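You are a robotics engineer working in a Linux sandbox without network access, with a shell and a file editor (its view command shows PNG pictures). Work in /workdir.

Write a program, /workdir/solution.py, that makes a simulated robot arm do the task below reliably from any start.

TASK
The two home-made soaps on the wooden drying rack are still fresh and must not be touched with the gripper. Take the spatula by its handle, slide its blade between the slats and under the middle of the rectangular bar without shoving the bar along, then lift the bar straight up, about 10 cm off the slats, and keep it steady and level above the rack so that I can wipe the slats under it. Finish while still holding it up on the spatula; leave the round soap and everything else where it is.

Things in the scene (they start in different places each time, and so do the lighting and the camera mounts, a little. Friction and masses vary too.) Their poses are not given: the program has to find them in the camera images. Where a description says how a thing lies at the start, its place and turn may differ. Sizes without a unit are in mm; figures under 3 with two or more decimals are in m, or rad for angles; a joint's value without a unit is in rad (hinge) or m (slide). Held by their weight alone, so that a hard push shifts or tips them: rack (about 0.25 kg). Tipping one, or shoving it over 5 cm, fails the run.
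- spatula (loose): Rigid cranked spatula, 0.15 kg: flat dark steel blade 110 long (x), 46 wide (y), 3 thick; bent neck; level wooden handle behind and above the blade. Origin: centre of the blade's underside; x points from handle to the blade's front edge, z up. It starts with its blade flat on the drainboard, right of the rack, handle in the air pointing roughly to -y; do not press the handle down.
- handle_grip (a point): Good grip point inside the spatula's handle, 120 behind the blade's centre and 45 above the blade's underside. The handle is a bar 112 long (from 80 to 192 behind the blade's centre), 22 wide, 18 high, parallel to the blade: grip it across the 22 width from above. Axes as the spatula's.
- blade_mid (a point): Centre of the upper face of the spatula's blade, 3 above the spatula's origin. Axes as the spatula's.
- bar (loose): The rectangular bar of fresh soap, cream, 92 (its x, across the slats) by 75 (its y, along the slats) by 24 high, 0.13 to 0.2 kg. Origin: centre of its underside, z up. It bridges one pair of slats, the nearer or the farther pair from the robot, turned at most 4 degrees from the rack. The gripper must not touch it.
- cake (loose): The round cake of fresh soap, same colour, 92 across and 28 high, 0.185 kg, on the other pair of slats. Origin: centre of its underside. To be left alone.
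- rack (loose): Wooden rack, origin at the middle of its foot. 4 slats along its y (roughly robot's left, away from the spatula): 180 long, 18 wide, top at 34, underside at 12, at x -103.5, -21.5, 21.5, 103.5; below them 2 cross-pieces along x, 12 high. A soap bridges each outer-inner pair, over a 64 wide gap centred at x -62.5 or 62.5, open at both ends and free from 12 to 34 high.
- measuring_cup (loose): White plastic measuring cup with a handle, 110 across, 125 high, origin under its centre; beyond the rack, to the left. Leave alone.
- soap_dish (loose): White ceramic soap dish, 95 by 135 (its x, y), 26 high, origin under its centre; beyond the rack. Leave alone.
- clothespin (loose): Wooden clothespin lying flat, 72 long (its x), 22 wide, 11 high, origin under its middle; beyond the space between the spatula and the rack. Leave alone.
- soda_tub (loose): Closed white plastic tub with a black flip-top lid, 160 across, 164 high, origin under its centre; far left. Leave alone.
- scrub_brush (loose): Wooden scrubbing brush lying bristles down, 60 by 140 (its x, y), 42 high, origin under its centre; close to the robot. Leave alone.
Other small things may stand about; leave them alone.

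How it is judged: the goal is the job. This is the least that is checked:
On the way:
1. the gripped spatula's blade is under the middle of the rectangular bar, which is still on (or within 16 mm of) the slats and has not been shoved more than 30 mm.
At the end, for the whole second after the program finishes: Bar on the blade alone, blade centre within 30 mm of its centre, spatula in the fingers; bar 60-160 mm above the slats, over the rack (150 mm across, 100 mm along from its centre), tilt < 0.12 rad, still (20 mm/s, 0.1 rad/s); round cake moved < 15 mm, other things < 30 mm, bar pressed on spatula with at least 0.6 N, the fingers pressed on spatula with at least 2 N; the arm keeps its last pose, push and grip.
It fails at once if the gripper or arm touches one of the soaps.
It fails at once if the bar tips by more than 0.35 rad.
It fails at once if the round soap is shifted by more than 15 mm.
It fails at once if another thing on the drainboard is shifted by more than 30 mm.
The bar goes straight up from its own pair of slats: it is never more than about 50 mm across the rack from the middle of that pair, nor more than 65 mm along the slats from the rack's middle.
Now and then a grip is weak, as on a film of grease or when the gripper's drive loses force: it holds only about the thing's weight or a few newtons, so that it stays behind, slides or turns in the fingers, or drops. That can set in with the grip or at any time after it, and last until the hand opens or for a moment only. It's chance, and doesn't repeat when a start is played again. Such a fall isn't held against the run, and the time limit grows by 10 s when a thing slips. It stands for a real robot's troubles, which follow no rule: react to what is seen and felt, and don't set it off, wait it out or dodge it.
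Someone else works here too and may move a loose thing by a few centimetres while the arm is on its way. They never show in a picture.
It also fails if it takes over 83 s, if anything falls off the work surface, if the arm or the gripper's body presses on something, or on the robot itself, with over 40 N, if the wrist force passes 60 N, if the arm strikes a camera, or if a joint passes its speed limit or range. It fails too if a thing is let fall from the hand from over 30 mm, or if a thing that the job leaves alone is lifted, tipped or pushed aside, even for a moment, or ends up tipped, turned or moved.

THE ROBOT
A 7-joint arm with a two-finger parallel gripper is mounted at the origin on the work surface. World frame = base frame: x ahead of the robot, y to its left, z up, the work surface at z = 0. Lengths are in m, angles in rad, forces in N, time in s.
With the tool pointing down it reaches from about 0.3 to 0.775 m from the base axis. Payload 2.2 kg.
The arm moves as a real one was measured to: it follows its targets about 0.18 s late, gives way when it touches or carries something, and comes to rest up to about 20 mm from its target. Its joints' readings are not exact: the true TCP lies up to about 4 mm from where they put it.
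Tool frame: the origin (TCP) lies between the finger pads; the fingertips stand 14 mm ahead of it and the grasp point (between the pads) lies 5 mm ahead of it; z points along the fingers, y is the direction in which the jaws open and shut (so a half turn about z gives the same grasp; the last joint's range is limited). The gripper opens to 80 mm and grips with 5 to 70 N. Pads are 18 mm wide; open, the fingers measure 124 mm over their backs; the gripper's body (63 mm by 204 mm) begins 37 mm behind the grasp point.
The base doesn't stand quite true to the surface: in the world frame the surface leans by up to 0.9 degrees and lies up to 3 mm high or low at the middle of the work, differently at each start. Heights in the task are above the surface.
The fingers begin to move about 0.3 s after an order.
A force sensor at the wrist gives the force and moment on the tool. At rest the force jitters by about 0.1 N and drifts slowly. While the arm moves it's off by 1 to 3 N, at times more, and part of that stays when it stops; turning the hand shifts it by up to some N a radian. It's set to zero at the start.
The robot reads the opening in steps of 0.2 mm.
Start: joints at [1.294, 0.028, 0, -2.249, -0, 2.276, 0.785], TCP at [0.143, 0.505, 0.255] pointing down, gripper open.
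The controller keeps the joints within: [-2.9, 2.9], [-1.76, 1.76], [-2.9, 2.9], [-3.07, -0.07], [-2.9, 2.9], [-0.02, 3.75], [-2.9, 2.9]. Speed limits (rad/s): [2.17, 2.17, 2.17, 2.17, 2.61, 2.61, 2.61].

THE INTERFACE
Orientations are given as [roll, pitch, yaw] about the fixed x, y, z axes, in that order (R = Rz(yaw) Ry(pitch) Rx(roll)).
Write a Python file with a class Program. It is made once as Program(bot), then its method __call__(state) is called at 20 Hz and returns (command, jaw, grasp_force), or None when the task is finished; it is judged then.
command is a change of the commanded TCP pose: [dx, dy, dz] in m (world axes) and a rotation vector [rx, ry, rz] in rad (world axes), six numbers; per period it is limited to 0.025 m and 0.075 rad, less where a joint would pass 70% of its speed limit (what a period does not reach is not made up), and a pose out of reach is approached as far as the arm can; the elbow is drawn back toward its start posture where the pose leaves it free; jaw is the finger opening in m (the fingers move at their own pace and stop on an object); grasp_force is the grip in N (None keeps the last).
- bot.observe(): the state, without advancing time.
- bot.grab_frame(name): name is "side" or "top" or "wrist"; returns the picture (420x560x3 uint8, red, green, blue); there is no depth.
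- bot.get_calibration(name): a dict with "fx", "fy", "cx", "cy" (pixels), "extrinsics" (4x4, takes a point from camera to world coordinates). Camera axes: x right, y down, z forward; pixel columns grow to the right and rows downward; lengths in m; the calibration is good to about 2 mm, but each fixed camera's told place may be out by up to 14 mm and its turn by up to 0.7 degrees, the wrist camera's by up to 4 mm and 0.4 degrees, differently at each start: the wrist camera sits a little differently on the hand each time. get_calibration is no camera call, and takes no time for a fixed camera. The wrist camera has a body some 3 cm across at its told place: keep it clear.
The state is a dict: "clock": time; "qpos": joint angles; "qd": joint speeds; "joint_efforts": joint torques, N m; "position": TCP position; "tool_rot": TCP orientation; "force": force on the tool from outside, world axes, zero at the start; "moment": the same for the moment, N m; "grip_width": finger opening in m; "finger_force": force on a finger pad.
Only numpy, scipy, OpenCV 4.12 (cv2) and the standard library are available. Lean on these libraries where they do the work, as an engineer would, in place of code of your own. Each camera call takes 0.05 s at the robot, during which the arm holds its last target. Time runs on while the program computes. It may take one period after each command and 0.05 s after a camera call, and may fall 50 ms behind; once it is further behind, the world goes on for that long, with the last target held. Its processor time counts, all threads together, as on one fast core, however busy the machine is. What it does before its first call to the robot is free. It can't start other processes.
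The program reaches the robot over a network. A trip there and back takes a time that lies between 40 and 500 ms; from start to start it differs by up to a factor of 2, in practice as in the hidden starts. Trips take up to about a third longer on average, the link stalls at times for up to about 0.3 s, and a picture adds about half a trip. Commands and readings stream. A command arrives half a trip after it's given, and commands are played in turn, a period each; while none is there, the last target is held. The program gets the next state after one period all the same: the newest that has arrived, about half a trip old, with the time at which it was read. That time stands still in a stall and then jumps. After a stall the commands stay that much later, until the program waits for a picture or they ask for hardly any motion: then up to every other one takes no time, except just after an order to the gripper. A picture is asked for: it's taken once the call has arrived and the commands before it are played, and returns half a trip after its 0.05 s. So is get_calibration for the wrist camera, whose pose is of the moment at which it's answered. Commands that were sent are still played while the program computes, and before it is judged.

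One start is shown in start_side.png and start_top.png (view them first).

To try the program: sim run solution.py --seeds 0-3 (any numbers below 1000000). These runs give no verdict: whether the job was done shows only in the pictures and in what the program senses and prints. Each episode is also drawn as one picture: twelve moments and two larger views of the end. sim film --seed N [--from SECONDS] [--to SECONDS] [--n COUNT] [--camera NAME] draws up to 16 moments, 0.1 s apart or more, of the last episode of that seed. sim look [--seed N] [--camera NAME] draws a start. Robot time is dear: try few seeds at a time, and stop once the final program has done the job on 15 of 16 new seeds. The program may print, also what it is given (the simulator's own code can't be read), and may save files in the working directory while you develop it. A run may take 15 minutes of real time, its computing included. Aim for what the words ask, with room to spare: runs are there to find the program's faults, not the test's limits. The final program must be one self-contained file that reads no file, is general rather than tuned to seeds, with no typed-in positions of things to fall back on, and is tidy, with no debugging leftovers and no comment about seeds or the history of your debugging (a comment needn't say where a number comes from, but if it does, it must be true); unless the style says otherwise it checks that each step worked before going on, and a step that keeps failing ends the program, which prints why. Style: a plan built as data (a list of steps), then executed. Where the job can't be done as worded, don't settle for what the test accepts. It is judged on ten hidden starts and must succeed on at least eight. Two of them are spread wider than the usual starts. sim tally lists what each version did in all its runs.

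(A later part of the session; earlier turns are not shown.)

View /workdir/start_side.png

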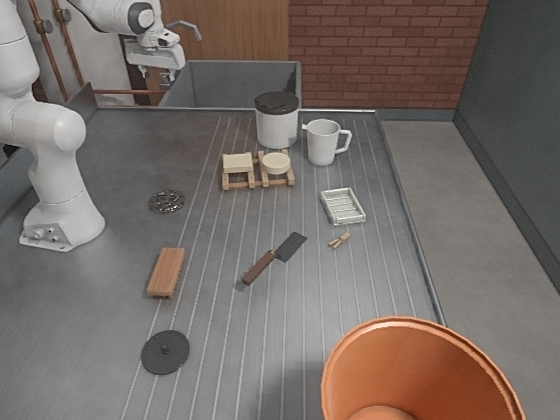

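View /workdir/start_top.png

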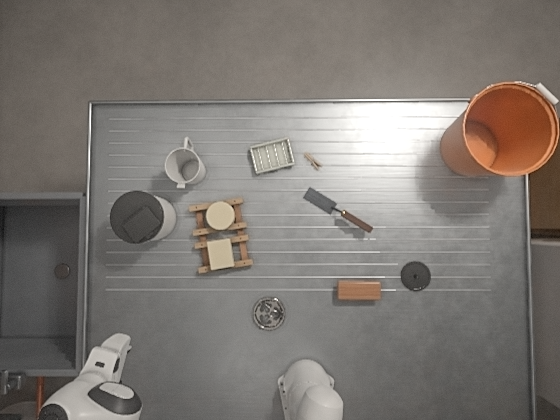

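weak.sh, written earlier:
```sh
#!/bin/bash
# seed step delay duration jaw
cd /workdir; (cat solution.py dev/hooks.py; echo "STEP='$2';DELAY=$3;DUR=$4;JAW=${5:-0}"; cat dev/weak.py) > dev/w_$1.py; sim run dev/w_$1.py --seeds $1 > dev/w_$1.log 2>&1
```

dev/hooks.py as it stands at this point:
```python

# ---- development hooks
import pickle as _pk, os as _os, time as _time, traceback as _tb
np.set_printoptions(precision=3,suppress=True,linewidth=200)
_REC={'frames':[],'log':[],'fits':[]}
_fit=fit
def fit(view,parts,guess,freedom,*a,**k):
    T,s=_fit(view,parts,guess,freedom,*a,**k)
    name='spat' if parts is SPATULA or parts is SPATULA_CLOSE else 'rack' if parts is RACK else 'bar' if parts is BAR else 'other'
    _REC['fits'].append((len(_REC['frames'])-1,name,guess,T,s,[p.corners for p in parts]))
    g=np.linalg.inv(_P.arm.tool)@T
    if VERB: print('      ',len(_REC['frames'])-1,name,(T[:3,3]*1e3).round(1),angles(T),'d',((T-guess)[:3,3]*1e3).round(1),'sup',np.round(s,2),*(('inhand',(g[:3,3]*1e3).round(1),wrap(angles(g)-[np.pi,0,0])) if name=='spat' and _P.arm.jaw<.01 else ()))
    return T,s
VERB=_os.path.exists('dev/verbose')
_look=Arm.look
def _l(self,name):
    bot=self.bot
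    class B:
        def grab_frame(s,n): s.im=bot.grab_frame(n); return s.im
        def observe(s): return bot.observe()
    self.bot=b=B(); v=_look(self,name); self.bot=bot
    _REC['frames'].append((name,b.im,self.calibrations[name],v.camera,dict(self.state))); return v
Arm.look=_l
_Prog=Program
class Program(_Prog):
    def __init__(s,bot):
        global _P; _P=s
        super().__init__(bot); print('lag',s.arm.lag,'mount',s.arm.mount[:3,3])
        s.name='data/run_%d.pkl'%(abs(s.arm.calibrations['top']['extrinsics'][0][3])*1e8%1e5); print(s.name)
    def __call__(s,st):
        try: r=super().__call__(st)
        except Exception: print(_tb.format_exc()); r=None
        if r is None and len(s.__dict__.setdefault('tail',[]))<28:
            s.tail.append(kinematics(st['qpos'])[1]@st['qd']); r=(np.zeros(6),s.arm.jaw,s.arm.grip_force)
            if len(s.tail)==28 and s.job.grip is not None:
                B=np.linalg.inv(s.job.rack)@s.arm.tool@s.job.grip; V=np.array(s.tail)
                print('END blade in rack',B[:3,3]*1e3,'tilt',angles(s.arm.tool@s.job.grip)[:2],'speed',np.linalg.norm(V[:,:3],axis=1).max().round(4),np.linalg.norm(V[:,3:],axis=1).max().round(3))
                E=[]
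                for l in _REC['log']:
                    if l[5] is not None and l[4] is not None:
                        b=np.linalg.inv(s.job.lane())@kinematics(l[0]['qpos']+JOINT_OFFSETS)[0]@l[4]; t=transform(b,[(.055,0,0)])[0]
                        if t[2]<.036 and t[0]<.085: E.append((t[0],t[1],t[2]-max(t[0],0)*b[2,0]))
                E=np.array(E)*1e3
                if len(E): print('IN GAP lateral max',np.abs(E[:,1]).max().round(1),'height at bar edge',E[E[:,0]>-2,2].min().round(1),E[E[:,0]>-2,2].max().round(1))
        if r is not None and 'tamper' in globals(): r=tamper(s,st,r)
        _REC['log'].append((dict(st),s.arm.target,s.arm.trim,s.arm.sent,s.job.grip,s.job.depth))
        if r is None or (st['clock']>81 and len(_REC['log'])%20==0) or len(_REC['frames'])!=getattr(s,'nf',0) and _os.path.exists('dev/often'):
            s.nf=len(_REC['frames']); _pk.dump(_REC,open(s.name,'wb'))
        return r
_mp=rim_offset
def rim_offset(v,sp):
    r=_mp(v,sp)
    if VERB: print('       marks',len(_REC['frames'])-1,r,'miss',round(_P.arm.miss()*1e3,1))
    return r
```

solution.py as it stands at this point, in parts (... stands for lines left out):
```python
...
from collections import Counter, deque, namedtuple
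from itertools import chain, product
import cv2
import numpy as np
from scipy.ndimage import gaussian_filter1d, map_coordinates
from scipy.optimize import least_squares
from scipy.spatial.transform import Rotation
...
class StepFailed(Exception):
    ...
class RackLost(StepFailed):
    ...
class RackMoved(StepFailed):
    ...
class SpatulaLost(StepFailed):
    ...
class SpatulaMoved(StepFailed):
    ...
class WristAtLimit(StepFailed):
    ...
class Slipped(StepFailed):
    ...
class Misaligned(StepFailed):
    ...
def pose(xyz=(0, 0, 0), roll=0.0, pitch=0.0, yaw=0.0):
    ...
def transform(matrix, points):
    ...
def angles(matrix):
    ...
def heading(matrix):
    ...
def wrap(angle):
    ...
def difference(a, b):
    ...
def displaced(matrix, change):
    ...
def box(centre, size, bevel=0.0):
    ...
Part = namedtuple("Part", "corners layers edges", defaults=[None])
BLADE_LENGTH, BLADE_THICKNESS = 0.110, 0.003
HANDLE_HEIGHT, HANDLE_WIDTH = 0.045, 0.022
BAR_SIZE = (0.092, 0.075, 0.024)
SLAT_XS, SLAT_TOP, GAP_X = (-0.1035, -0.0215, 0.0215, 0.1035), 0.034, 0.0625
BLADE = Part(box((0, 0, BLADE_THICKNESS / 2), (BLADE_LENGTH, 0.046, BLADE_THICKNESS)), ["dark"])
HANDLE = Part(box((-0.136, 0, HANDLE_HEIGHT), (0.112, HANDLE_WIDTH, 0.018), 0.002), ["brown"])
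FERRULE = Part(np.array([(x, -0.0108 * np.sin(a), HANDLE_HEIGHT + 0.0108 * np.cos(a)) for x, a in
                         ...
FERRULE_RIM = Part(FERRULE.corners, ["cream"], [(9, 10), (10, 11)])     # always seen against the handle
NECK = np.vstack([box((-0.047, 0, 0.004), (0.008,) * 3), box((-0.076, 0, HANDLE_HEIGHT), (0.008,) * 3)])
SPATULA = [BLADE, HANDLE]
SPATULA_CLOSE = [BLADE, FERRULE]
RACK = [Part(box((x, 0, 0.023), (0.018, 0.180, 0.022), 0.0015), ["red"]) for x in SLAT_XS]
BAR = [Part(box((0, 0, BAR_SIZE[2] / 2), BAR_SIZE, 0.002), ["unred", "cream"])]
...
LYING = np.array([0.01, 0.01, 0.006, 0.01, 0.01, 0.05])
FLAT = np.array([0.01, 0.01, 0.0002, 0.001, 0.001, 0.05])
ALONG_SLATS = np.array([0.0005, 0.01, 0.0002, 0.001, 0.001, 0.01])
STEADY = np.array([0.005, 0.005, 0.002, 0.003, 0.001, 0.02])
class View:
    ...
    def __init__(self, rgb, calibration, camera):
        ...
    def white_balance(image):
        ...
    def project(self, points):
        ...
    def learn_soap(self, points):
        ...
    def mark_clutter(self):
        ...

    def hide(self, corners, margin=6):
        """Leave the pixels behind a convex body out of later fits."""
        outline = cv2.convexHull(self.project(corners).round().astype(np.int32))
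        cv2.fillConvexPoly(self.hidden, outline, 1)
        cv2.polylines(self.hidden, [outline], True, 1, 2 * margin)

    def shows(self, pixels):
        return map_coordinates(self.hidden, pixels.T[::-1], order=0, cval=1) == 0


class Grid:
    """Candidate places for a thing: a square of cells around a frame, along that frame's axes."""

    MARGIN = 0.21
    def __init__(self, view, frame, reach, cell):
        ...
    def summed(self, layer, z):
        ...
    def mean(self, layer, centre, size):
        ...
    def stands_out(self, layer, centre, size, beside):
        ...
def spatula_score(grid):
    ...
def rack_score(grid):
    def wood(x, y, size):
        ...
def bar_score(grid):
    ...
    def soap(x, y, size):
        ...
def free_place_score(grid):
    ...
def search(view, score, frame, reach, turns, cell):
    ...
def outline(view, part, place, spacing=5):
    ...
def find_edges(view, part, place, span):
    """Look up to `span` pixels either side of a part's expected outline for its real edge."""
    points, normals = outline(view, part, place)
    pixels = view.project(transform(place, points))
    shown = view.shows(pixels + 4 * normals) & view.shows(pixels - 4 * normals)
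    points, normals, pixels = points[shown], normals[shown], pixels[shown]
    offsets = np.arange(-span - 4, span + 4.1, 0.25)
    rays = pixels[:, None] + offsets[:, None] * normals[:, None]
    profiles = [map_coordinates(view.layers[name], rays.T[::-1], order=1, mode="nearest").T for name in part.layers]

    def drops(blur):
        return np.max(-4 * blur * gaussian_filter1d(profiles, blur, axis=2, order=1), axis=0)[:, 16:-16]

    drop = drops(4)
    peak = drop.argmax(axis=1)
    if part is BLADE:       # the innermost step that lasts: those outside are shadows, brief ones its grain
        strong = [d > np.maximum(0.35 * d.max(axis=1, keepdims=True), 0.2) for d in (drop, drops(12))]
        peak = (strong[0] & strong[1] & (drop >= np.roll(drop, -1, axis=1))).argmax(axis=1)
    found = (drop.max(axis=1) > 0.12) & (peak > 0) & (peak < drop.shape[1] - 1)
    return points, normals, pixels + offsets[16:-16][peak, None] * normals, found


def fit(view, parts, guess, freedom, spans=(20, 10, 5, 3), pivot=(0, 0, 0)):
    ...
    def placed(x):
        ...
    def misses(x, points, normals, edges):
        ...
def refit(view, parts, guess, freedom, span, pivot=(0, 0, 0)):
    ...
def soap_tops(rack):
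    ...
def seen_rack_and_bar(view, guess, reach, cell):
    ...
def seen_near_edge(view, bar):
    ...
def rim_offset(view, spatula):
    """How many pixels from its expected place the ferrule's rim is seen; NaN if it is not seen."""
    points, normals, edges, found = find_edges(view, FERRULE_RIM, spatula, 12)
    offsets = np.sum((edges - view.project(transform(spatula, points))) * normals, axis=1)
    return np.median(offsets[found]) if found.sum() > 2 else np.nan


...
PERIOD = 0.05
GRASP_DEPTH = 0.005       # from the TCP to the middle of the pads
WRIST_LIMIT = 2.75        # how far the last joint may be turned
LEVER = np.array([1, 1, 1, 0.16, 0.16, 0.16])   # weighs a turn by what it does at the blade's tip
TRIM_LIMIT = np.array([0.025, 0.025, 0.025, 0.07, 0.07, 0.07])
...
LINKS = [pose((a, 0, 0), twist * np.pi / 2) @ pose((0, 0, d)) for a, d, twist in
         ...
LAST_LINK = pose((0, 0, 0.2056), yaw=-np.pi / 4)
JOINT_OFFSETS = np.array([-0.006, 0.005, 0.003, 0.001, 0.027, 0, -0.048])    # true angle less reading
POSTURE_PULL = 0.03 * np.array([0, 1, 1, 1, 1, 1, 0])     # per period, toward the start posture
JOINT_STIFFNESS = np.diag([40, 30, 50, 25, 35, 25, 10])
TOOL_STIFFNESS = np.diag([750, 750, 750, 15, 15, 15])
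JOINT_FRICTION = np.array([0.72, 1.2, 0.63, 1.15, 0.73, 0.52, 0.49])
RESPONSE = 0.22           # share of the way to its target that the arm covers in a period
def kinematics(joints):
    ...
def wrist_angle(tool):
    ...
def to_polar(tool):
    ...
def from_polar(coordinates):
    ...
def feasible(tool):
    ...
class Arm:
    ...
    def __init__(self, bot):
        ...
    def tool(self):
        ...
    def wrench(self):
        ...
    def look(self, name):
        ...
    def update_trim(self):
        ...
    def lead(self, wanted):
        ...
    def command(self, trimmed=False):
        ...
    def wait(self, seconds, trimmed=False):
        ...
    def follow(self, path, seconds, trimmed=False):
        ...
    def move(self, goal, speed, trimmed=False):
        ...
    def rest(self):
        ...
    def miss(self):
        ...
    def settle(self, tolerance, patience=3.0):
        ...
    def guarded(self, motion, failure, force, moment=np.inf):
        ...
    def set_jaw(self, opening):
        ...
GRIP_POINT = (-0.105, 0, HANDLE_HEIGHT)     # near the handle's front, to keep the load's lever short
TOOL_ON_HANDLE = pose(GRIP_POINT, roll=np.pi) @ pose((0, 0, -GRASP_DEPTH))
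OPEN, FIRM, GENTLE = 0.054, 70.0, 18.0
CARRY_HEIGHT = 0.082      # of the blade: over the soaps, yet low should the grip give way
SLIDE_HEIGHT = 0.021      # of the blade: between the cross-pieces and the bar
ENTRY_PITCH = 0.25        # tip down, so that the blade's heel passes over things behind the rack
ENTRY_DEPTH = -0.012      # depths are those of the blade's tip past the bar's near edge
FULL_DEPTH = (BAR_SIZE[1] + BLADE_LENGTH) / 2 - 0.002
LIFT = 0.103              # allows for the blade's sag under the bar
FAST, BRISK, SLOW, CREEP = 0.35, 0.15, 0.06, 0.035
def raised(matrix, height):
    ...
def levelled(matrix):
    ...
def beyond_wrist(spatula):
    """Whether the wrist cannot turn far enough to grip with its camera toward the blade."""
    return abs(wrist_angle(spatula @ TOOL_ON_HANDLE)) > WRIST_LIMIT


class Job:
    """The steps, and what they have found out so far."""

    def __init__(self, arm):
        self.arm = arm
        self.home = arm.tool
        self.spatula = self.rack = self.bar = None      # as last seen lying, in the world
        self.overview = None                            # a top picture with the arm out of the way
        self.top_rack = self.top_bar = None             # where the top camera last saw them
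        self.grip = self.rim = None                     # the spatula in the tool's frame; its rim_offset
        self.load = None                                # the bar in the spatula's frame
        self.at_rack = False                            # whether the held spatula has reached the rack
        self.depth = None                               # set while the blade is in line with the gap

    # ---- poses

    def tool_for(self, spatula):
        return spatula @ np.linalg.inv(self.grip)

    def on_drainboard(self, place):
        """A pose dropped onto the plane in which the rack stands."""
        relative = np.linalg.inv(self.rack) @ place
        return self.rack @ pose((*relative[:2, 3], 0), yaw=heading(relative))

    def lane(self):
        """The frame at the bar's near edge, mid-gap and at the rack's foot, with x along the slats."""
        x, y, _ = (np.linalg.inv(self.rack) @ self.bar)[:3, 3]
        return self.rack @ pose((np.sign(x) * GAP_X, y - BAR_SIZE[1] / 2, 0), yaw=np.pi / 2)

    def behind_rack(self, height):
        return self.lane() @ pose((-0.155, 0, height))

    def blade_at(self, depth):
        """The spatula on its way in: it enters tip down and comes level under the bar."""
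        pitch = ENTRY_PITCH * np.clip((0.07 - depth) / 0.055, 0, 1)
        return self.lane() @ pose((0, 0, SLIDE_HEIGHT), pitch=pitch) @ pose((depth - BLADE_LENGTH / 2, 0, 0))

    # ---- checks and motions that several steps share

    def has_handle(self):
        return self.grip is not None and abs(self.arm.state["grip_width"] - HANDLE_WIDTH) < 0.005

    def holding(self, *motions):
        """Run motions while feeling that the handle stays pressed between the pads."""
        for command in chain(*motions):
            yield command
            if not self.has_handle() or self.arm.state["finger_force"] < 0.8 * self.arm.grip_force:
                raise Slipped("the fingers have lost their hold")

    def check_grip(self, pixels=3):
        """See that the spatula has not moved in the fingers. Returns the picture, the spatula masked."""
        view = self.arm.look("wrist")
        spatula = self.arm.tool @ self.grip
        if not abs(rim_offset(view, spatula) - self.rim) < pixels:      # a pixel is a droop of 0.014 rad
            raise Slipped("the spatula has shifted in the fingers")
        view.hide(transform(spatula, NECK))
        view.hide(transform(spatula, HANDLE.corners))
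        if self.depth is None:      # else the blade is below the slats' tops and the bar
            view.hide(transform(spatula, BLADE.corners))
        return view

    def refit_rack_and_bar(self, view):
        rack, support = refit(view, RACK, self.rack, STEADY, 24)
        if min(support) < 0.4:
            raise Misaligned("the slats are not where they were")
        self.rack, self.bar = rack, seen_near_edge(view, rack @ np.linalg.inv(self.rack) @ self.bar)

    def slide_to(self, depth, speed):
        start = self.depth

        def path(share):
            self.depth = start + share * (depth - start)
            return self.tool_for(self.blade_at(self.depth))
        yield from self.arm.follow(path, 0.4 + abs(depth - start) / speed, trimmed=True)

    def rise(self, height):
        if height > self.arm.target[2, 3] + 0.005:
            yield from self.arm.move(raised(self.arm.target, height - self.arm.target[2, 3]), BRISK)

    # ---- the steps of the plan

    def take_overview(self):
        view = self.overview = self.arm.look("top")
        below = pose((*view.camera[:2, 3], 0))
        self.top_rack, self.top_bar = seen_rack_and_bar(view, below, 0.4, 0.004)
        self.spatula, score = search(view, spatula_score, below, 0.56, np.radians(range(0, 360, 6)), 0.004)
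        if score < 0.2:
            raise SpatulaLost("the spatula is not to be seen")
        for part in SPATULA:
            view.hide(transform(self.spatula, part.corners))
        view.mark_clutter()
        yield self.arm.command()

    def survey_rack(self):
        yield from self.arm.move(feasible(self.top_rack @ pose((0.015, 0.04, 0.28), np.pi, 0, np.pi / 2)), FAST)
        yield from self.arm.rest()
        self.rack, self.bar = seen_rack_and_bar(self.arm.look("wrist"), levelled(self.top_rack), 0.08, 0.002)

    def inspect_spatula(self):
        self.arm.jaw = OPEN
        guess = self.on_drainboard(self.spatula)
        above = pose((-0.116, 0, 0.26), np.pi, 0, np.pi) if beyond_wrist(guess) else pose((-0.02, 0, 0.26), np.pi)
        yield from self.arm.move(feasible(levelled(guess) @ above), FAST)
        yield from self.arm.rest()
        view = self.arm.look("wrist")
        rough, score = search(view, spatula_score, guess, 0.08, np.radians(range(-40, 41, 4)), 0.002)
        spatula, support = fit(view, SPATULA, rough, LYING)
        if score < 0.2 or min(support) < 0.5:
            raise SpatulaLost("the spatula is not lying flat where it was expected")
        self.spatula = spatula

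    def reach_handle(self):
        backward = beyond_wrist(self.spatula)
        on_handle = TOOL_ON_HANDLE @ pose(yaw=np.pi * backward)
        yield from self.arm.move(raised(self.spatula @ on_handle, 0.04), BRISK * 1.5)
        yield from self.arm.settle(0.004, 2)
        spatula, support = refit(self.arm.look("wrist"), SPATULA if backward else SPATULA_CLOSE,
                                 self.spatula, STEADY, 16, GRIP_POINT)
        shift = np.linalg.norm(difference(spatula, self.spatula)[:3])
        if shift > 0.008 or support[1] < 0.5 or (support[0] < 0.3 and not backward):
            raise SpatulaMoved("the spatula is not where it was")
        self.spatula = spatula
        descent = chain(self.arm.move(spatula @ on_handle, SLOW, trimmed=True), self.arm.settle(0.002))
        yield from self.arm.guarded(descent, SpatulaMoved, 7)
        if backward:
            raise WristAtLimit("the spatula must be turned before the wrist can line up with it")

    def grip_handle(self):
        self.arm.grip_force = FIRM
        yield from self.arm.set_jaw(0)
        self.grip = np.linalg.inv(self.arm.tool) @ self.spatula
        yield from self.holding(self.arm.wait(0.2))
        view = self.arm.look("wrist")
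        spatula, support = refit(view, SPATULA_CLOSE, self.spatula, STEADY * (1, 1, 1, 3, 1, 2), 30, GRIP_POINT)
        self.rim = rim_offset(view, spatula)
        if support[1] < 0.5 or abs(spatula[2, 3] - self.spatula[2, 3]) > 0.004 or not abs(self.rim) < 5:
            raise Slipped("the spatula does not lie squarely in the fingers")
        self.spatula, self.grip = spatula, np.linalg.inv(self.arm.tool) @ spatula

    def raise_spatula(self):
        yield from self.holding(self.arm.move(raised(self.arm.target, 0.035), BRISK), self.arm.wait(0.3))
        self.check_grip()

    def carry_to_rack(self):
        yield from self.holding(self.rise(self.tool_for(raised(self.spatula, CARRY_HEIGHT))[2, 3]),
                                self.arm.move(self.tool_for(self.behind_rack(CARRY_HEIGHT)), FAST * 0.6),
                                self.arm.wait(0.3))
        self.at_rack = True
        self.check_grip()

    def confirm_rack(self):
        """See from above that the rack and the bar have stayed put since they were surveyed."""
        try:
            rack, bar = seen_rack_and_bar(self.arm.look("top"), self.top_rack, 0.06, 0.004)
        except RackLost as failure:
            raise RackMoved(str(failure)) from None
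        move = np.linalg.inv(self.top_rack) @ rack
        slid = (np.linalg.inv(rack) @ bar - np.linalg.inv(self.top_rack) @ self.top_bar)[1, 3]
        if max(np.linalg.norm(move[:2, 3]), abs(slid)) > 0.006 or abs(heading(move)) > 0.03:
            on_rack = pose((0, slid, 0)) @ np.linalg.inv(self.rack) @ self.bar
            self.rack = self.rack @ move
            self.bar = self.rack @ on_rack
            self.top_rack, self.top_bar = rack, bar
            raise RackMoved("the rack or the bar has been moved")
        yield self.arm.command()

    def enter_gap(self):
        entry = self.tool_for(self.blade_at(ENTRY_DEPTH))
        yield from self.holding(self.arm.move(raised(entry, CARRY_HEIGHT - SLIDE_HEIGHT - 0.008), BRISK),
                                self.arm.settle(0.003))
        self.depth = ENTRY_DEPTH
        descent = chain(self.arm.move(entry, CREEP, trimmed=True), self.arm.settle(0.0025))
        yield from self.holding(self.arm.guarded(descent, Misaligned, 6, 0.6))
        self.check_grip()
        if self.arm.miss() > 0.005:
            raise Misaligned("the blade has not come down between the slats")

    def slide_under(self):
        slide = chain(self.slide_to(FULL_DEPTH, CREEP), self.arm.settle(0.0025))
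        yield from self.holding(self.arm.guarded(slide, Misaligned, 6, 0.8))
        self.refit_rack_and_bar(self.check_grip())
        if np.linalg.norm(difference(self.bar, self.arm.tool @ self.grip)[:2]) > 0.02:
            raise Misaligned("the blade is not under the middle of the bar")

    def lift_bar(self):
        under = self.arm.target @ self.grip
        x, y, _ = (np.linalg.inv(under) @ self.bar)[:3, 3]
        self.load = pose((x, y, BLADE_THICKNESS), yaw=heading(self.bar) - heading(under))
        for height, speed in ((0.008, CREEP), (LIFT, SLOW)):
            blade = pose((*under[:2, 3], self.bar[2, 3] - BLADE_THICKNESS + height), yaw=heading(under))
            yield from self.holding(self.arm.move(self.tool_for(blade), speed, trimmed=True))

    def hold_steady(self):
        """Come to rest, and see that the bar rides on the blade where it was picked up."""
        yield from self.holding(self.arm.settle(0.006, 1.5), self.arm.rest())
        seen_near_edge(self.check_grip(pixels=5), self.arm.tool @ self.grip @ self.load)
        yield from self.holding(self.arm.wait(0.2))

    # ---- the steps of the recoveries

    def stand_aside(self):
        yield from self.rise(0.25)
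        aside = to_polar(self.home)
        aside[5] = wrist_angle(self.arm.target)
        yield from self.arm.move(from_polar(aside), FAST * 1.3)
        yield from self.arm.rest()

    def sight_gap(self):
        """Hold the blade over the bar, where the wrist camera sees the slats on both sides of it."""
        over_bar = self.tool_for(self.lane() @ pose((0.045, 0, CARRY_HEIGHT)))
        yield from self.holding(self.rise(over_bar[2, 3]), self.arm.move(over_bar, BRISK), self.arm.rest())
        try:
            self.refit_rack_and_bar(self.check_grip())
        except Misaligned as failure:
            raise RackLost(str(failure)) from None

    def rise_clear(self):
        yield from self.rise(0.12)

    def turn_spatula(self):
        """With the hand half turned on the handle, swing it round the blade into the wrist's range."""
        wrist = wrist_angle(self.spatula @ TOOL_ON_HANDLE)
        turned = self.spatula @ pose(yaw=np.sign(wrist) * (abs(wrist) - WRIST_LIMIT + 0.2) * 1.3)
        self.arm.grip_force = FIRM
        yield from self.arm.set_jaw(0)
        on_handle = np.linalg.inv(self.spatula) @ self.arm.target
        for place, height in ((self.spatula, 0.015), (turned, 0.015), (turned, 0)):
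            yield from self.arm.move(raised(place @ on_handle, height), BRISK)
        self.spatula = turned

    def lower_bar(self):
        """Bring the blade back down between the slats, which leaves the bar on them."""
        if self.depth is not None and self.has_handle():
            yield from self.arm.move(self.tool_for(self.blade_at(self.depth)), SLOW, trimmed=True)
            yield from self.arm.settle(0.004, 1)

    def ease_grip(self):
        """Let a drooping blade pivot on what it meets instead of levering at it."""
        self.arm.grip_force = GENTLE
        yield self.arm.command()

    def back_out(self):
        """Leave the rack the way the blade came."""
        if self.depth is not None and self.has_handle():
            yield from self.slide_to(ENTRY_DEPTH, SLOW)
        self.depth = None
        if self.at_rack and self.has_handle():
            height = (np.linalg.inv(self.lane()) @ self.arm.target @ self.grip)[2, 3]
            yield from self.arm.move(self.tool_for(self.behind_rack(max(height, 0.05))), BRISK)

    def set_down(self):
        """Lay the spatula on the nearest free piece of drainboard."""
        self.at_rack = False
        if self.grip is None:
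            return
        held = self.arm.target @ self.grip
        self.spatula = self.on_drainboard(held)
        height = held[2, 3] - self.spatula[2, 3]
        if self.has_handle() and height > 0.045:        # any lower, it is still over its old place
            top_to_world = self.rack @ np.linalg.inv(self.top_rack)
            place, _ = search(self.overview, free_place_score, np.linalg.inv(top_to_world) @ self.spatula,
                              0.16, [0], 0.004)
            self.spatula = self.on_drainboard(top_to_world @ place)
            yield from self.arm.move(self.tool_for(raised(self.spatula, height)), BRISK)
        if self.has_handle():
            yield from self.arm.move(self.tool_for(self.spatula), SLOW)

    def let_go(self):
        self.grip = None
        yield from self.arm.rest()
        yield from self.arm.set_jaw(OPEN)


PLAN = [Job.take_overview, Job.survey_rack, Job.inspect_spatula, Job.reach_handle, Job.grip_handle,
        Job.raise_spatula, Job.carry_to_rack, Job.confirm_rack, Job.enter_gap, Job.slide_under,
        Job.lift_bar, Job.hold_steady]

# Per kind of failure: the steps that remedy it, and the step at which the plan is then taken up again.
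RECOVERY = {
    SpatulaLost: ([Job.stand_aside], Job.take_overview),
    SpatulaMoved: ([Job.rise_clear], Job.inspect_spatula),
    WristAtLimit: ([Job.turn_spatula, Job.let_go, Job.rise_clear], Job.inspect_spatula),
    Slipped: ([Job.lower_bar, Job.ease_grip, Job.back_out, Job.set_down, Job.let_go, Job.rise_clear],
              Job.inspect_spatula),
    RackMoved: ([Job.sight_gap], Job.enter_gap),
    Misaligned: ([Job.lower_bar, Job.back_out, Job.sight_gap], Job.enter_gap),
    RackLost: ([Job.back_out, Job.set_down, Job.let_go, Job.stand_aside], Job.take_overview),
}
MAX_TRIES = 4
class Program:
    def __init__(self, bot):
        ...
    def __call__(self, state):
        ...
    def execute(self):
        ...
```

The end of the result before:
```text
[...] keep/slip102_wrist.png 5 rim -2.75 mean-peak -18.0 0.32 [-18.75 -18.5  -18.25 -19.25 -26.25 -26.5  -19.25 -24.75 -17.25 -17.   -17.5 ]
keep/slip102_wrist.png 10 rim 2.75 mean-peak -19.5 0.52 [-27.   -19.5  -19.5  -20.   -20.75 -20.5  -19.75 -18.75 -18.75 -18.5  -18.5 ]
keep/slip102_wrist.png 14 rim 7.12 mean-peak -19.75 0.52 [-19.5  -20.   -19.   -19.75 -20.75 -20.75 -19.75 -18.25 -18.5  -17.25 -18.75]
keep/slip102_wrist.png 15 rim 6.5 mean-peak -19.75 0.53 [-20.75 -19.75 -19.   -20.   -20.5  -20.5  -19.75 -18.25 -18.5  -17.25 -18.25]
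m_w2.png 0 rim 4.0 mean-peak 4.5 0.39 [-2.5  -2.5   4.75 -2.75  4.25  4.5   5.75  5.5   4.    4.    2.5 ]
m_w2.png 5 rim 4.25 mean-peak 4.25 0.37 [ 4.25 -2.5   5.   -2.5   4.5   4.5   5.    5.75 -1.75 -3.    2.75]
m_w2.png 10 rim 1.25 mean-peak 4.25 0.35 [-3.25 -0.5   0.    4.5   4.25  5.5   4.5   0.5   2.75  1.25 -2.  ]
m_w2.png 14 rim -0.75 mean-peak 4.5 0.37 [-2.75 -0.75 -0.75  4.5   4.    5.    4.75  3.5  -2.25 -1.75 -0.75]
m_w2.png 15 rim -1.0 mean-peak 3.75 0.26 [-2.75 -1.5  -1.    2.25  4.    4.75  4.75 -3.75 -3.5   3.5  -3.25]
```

```bash
cd /workdir && cat > dev/t21.py <<'E'
import sys; sys.path.insert(0,'dev'); sys.path.insert(0,'.')
from t20 import *
def meas(im,c,grip):
    off,P,D,v=prof(im,c,grip,48); m=P.mean(0); out=[]
    for s in (4,6,8,12):
        d=-2.5*s*gaussian_filter1d(m,s,order=1); k=d.argmax(); out.append((off[k],d[k],d[np.abs(off-off[k])>s*.75+2].max()))
    return np.array(out)
A=[]
for fn in sorted(glob.glob('keep/*.pkl')):
    for f,new,im,c,grip,st in held_views(fn):
        r=meas(im,c,grip)
        if new: ref=r
        if abs(r[2,0]-ref[2,0])>3: print(fn,f,r[:,0]-ref[:,0])
        else: A.append(np.c_[r[:,0]-ref[:,0],r[:,1],r[:,2]/r[:,1],ref[:,0]])
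        if 'e102' in fn: g102=(c,grip)
A=np.array(A); print(len(A)); print('min',A.min(0),'max',A.max(0),'std',A.std(0),sep='\n')
S=cv2.imread('keep/slip102_wrist.png')[...,::-1]
for i in (0,5,10,14,15):
    r,k=divmod(i,4); im=cv2.resize(np.ascontiguousarray(S[r*225:(r+1)*225,k*300:(k+1)*300]),(560,420),interpolation=cv2.INTER_CUBIC)
    print(meas(im,*g102).T.ravel())
E
python3 dev/t21.py
```

```text
keep/b4.pkl 6 [-8.5  -8.5  -8.5  -8.25]
keep/b4.pkl 10 [-8.75 -8.5  -8.5  -8.5 ]
keep/b5.pkl 7 [-38.25 -38.75 -39.    -1.75]
keep/b5.pkl 8 [-38.25 -38.75 -38.75  -1.5 ]
keep/b5.pkl 9 [-37.75 -38.   -38.25  -1.5 ]
keep/b5.pkl 10 [-38.25 -38.5  -38.75  -1.25]
keep/b5.pkl 11 [-39.   -39.5  -39.75  -2.  ]
keep/b5.pkl 12 [-39.   -39.5  -39.75  -2.25]
keep/b5.pkl 13 [-39.   -39.5  -39.75  -2.  ]
116
min
[[-35.     0.23   0.15 -37.25]
 [-35.5    0.32   0.06 -37.75]
 [ -1.75   0.39   0.04 -38.  ]
 [-39.25   0.49   0.02  -0.5 ]]
max
[[35.5   0.77  0.98  2.25]
 [36.    0.86  1.    2.  ]
 [ 1.25  0.81  0.99  2.  ]
 [ 1.    0.75  0.98  2.  ]]
std
[[11.45  0.14  0.22 17.26]
 [10.16  0.12  0.31 16.86]
 [ 0.53  0.08  0.31 13.82]
 [ 7.85  0.04  0.25  0.46]]
[-19.25 -19.25 -19.25 -19.25   0.24   0.31   0.35   0.39   0.18   0.23   0.26   0.21]
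[-18.   -17.75 -17.75 -17.75   0.2    0.26   0.3    0.36   0.15   0.2    0.24   0.2 ]
[-19.5  -19.25 -19.   -18.75   0.32   0.41   0.45   0.49   0.17   0.21   0.22   0.2 ]
[-19.75 -19.5  -19.25 -19.     0.33   0.42   0.46   0.5    0.19   0.23   0.23   0.18]
[-19.75 -19.5  -19.25 -19.     0.33   0.42   0.46   0.5    0.19   0.21   0.22   0.17]
```

```bash
cd /workdir && cat > dev/t21.py <<'E'
import sys; sys.path.insert(0,'dev'); sys.path.insert(0,'.')
from t20 import *
def meas(im,c,grip):
    off,P,D,v=prof(im,c,grip,60); m=P.mean(0); out=[]
    for s in (6,8,10,12):
        d=-2.5*s*gaussian_filter1d(m,s,order=1); k=np.where(np.abs(off)<=24,d,-9).argmax(); out.append((off[k],d[k],d[(np.abs(off-off[k])>s*.75+2)&(np.abs(off)<=24)].max()/d[k],d[off>off[k]+10].max()))
    return np.array(out)
A=[]
for fn in sorted(glob.glob('keep/*.pkl')):
    for f,new,im,c,grip,st in held_views(fn):
        r=meas(im,c,grip)
        if new: ref=r
        if abs(r[2,0]-ref[2,0])>3: print(fn,f,r[:,0]-ref[:,0])
        else: A.append(np.c_[r[:,0]-ref[:,0],r[:,1:],ref[:,0]])
A=np.array(A); print(len(A),'shift strength second wood ref'); print('min',A.min(0),'max',A.max(0),'std',A.std(0),sep='\n')
E
python3 dev/t21.py
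```

```text
keep/b4.pkl 6 [-8.5  -8.5  -8.25 -8.25]
keep/b4.pkl 10 [-8.5 -8.5 -8.5 -8.5]
123 shift strength second wood ref
min
[[-1.75  0.32  0.05  0.   -1.  ]
 [-2.    0.39  0.04  0.   -0.75]
 [-2.25  0.45  0.02  0.   -0.5 ]
 [-2.25  0.49  0.01  0.01 -0.5 ]]
max
[[1.5  0.48 0.59 0.07 2.  ]
 [1.25 0.59 0.36 0.07 2.  ]
 [1.   0.68 0.21 0.07 2.25]
 [1.   0.75 0.15 0.07 2.  ]]
std
[[0.57 0.03 0.09 0.02 0.61]
 [0.56 0.03 0.06 0.02 0.59]
 [0.58 0.04 0.03 0.02 0.62]
 [0.56 0.04 0.02 0.02 0.57]]
```

```bash
cd /workdir && cat dev/weak.sh && python3 - <<'E'
s=open('solution.py').read()
def rep(a,b):
    global s
    assert s.count(a)==1,(a,s.count(a))
    s=s.replace(a,b)
def cut(a,b,new):
    global s
    i=s.index(a); j=s.index(b,i); s=s[:i]+new+s[j:]
rep('''    def shows(self, pixels):
''','''    def profiles(self, layer, pixels, directions, offsets):
        """A layer's values along a short line through each of some pixels."""
        lines = pixels[:, None] + offsets[:, None] * directions[:, None]
        return map_coordinates(self.layers[layer], lines.T[::-1], order=1, mode="nearest").T

    def shows(self, pixels):
''')
cut('    rays = pixels[:, None]','\n    def drops','    profiles = [view.profiles(layer, pixels, normals, offsets) for layer in part.layers]\n')
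cut('    points, normals, edges, found = find_edges(view, FERRULE_RIM','\n\n# ------','''    points, normals = outline(view, FERRULE_RIM, spatula)
    offsets = np.arange(-24, 24.1, 0.25)
    profile = view.profiles(FERRULE_RIM.layers[0], view.project(transform(spatula, points)), normals, offsets)
    drop = -30 * gaussian_filter1d(profile.mean(axis=0), 12, order=1, mode="nearest")
    return offsets[drop.argmax()] if drop.max() > 0.25 else np.nan
''')
rep('''        self.load = None                                # the bar in the spatula's frame
''','''        self.load = None                                # the lifted bar in the spatula's frame
''')
rep('''        self.depth = None                               # set while the blade is in line with the gap
''','''        self.in_gap = False                             # whether its blade has gone between the slats
''')
rep('''    # ---- checks and motions''','''    def depth(self):
        """How far in the blade has been sent."""
        return (np.linalg.inv(self.lane()) @ self.arm.target @ self.grip @ pose((BLADE_LENGTH / 2, 0, 0)))[0, 3]

    # ---- checks and motions''')
rep("if self.depth is None:      # else","if not self.in_gap:         # else")
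cut('    def slide_to(','    def rise(','''    def slide_to(self, depth, speed):
        start = self.depth()
        yield from self.arm.follow(lambda share: self.tool_for(self.blade_at(start + share * (depth - start))),
                                   0.4 + abs(depth - start) / speed, trimmed=True)

    def yielding(self, motion):
        """Run a motion, easing the grip if the blade comes to bear on something, so that it can pivot."""
        before = self.arm.state["force"]
        for command in motion:
            yield command
            if np.linalg.norm(self.arm.state["force"] - before) > 4:
                self.arm.grip_force = GENTLE

''')
cut('    def enter_gap(','    def hold_steady(','''    def poise_over_gap(self):
        above = raised(self.blade_at(ENTRY_DEPTH), CARRY_HEIGHT - SLIDE_HEIGHT - 0.008)
        yield from self.holding(self.arm.move(self.tool_for(above), BRISK), self.arm.settle(0.003))
        self.check_grip()

    def enter_gap(self):
        entry = self.tool_for(self.blade_at(ENTRY_DEPTH))
        descent = chain(self.arm.move(entry, CREEP, trimmed=True), self.arm.settle(0.0025))
        yield from self.holding(self.arm.guarded(descent, Misaligned, 6, 0.6))
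        self.in_gap = True
        self.check_grip()
        if self.arm.miss() > 0.005:
            raise Misaligned("the blade has not come down between the slats")

    def slide_under(self):
        for depth in (FULL_DEPTH * 0.6, FULL_DEPTH):
            slide = chain(self.slide_to(depth, CREEP), self.arm.settle(0.0025))
            yield from self.holding(self.arm.guarded(slide, Misaligned, 6, 0.8))
            view = self.check_grip()
        self.refit_rack_and_bar(view)
        if np.linalg.norm(difference(self.bar, self.arm.tool @ self.grip)[:2]) > 0.02:
            raise Misaligned("the blade is not under the middle of the bar")

    def take_weight(self):
        """Bring the bar just clear of the slats, and see that the grip bears it."""
        under = self.arm.target @ self.grip
        x, y, _ = (np.linalg.inv(under) @ self.bar)[:3, 3]
        self.load = pose((x, y, BLADE_THICKNESS), yaw=heading(self.bar) - heading(under))
        yield from self.holding(self.lift_to(0.015, CREEP), self.arm.wait(0.3))
        self.check_grip(pixels=5)

    def lift_bar(self):
        yield from self.holding(self.lift_to(LIFT, SLOW))

''')
rep('''    def yielding(''','''    def lift_to(self, height, speed):
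        """Move the level blade straight up until it holds the bar at a height above the slats."""
        blade = levelled(self.arm.target @ self.grip)
        blade[2, 3] = self.bar[2, 3] - BLADE_THICKNESS + height
        yield from self.arm.move(self.tool_for(blade), speed, trimmed=True)

    def yielding(''')
rep("self.lane() @ pose((0.045, 0, CARRY_HEIGHT)))","self.lane() @ pose((0.045, 0, CARRY_HEIGHT + 0.015)))")
cut('    def lower_bar(','    def set_down(','''    def lower_bar(self):
        """Bring the blade back down between the slats, which leaves the bar on them."""
        if self.load is not None and self.has_handle():
            yield from self.arm.move(self.tool_for(self.blade_at(self.depth())), SLOW, trimmed=True)
            yield from self.arm.settle(0.004, 1)
        self.load = None

    def verify_grip(self):
        yield from self.holding(self.arm.wait(0.1))
        self.check_grip()

    def ease_grip(self):
        """Let a blade that droops between the slats pivot on the rack instead of levering at it."""
        if self.in_gap:
            self.arm.grip_force = GENTLE
        yield self.arm.command()

    def back_out(self):
        """Leave the rack the way the blade came."""
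        if self.in_gap and self.has_handle():
            yield from self.slide_to(ENTRY_DEPTH, SLOW)
        self.in_gap = False
        if self.at_rack and self.has_handle():
            height = (np.linalg.inv(self.lane()) @ self.arm.target @ self.grip)[2, 3]
            yield from self.arm.move(self.tool_for(self.behind_rack(max(height, 0.05))), BRISK)

''')
rep("yield from self.arm.move(self.tool_for(self.spatula), SLOW)","yield from self.yielding(self.arm.move(self.tool_for(self.spatula), SLOW))")
rep('''Job.confirm_rack, Job.enter_gap, Job.slide_under,
        Job.lift_bar, Job.hold_steady]''','''Job.confirm_rack, Job.poise_over_gap, Job.enter_gap,
        Job.slide_under, Job.take_weight, Job.lift_bar, Job.hold_steady]''')
rep("RackMoved: ([Job.sight_gap], Job.enter_gap)","RackMoved: ([Job.sight_gap], Job.poise_over_gap)")
rep("[Job.lower_bar, Job.back_out, Job.sight_gap], Job.enter_gap)","[Job.lower_bar, Job.verify_grip, Job.back_out, Job.sight_gap], Job.poise_over_gap)")
open('solution.py','w').write(s)
E
sed -i 's/s.job.grip,s.job.depth))/s.job.grip,s.job.in_gap or None))/' dev/hooks.py
python3 -m pyflakes solution.py; awk 'length>120{print FILENAME":"NR": "length}' solution.py; python3 dev/t20.py | awk '/rim/{print}' | tail -12; python3 - <<'E'
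import sys; sys.path.insert(0,'dev'); sys.path.insert(0,'.')
from t20 import *
D=[]
for fn in sorted(glob.glob('keep/*.pkl')):
    for f,new,im,c,grip,st in held_views(fn):
        r=rim_offset(View(im,c,np.eye(4)),grip)
        if new: ref=r
        D.append(r-ref)
print(np.sort(D))
E
```

```text
#!/bin/bash
# seed step delay duration jaw
cd /workdir; (cat solution.py dev/hooks.py; echo "STEP='$2';DELAY=$3;DUR=$4;JAW=${5:-0}"; cat dev/weak.py) > dev/w_$1.py; sim run dev/w_$1.py --seeds $1 > dev/w_$1.log 2>&1
  8     rim 0.0 mean-peak -1.0 0.43 second 0.29 per-ray [-1.25 -0.75 -0.5  -1.   -0.75  3.5  -1.5  -1.   -1.   -1.25 -1.5 ] F 70
  9     rim 0.5 mean-peak 0.0 0.48 second 0.2 per-ray [-0.5  -0.25  0.25  0.25  0.   -0.25 -0.75  0.25  0.25 -0.25 -1.25] F 70
keep/slip102_wrist.png 0 rim -19.0 mean-peak -19.25 0.38 [-27.75 -19.75 -19.5  -19.75 -20.25 -21.   -19.25 -19.25 -18.5  -18.25 -19.  ]
keep/slip102_wrist.png 5 rim -17.5 mean-peak -18.0 0.32 [-18.75 -18.5  -18.25 -19.25 -26.25 -26.5  -19.25 -24.75 -17.25 -17.   -17.5 ]
keep/slip102_wrist.png 10 rim -18.75 mean-peak -19.5 0.52 [-27.   -19.5  -19.5  -20.   -20.75 -20.5  -19.75 -18.75 -18.75 -18.5  -18.5 ]
keep/slip102_wrist.png 14 rim -19.0 mean-peak -19.75 0.52 [-19.5  -20.   -19.   -19.75 -20.75 -20.75 -19.75 -18.25 -18.5  -17.25 -18.75]
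keep/slip102_wrist.png 15 rim -19.0 mean-peak -19.75 0.53 [-20.75 -19.75 -19.   -20.   -20.5  -20.5  -19.75 -18.25 -18.5  -17.25 -18.25]
m_w2.png 0 rim 4.5 mean-peak 4.5 0.39 [-2.5  -2.5   4.75 -2.75  4.25  4.5   5.75  5.5   4.    4.    2.5 ]
m_w2.png 5 rim 4.25 mean-peak 4.25 0.37 [ 4.25 -2.5   5.   -2.5   4.5   4.5   5.    5.75 -1.75 -3.    2.75]
m_w2.png 10 rim 3.75 mean-peak 4.25 0.35 [-3.25 -0.5   0.    4.5   4.25  5.5   4.5   0.5   2.75  1.25 -2.  ]
m_w2.png 14 rim 3.5 mean-peak 4.5 0.37 [-2.75 -0.75 -0.75  4.5   4.    5.    4.75  3.5  -2.25 -1.75 -0.75]
m_w2.png 15 rim 1.75 mean-peak 3.75 0.26 [-2.75 -1.5  -1.    2.25  4.    4.75  4.75 -3.75 -3.5   3.5  -3.25]
[-8.5  -8.25 -2.25 -2.   -2.   -1.75 -1.75 -1.75 -1.75 -1.5  -1.5  -1.5  -1.5  -1.5  -1.25 -1.25 -1.25 -1.   -1.   -1.   -1.   -1.   -1.   -1.   -1.   -0.75 -0.75 -0.75 -0.75 -0.75 -0.75 -0.75 -0.75 -0.75 -0.75 -0.75
 -0.5  -0.5  -0.5  -0.5  -0.5  -0.5  -0.5  -0.5  -0.5  -0.5  -0.5  -0.5  -0.5  -0.5  -0.5  -0.5  -0.5  -0.5  -0.5  -0.5  -0.25 -0.25 -0.25 -0.25 -0.25 -0.25 -0.25 -0.25 -0.25 -0.25 -0.25 -0.25 -0.25 -0.25 -0.25 -0.25
 -0.25 -0.25 -0.25 -0.25 -0.25 -0.25 -0.25 -0.25 -0.25 -0.25 -0.25 -0.25 -0.25 -0.25 -0.25 -0.25 -0.25 -0.25 -0.25  0.    0.    0.    0.    0.    0.    0.    0.    0.    0.    0.    0.    0.    0.    0.    0.    0.
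  0.    0.    0.    0.    0.    0.    0.    0.    0.    0.    0.    0.    0.25  0.25  0.25  1.    1.  ]
```

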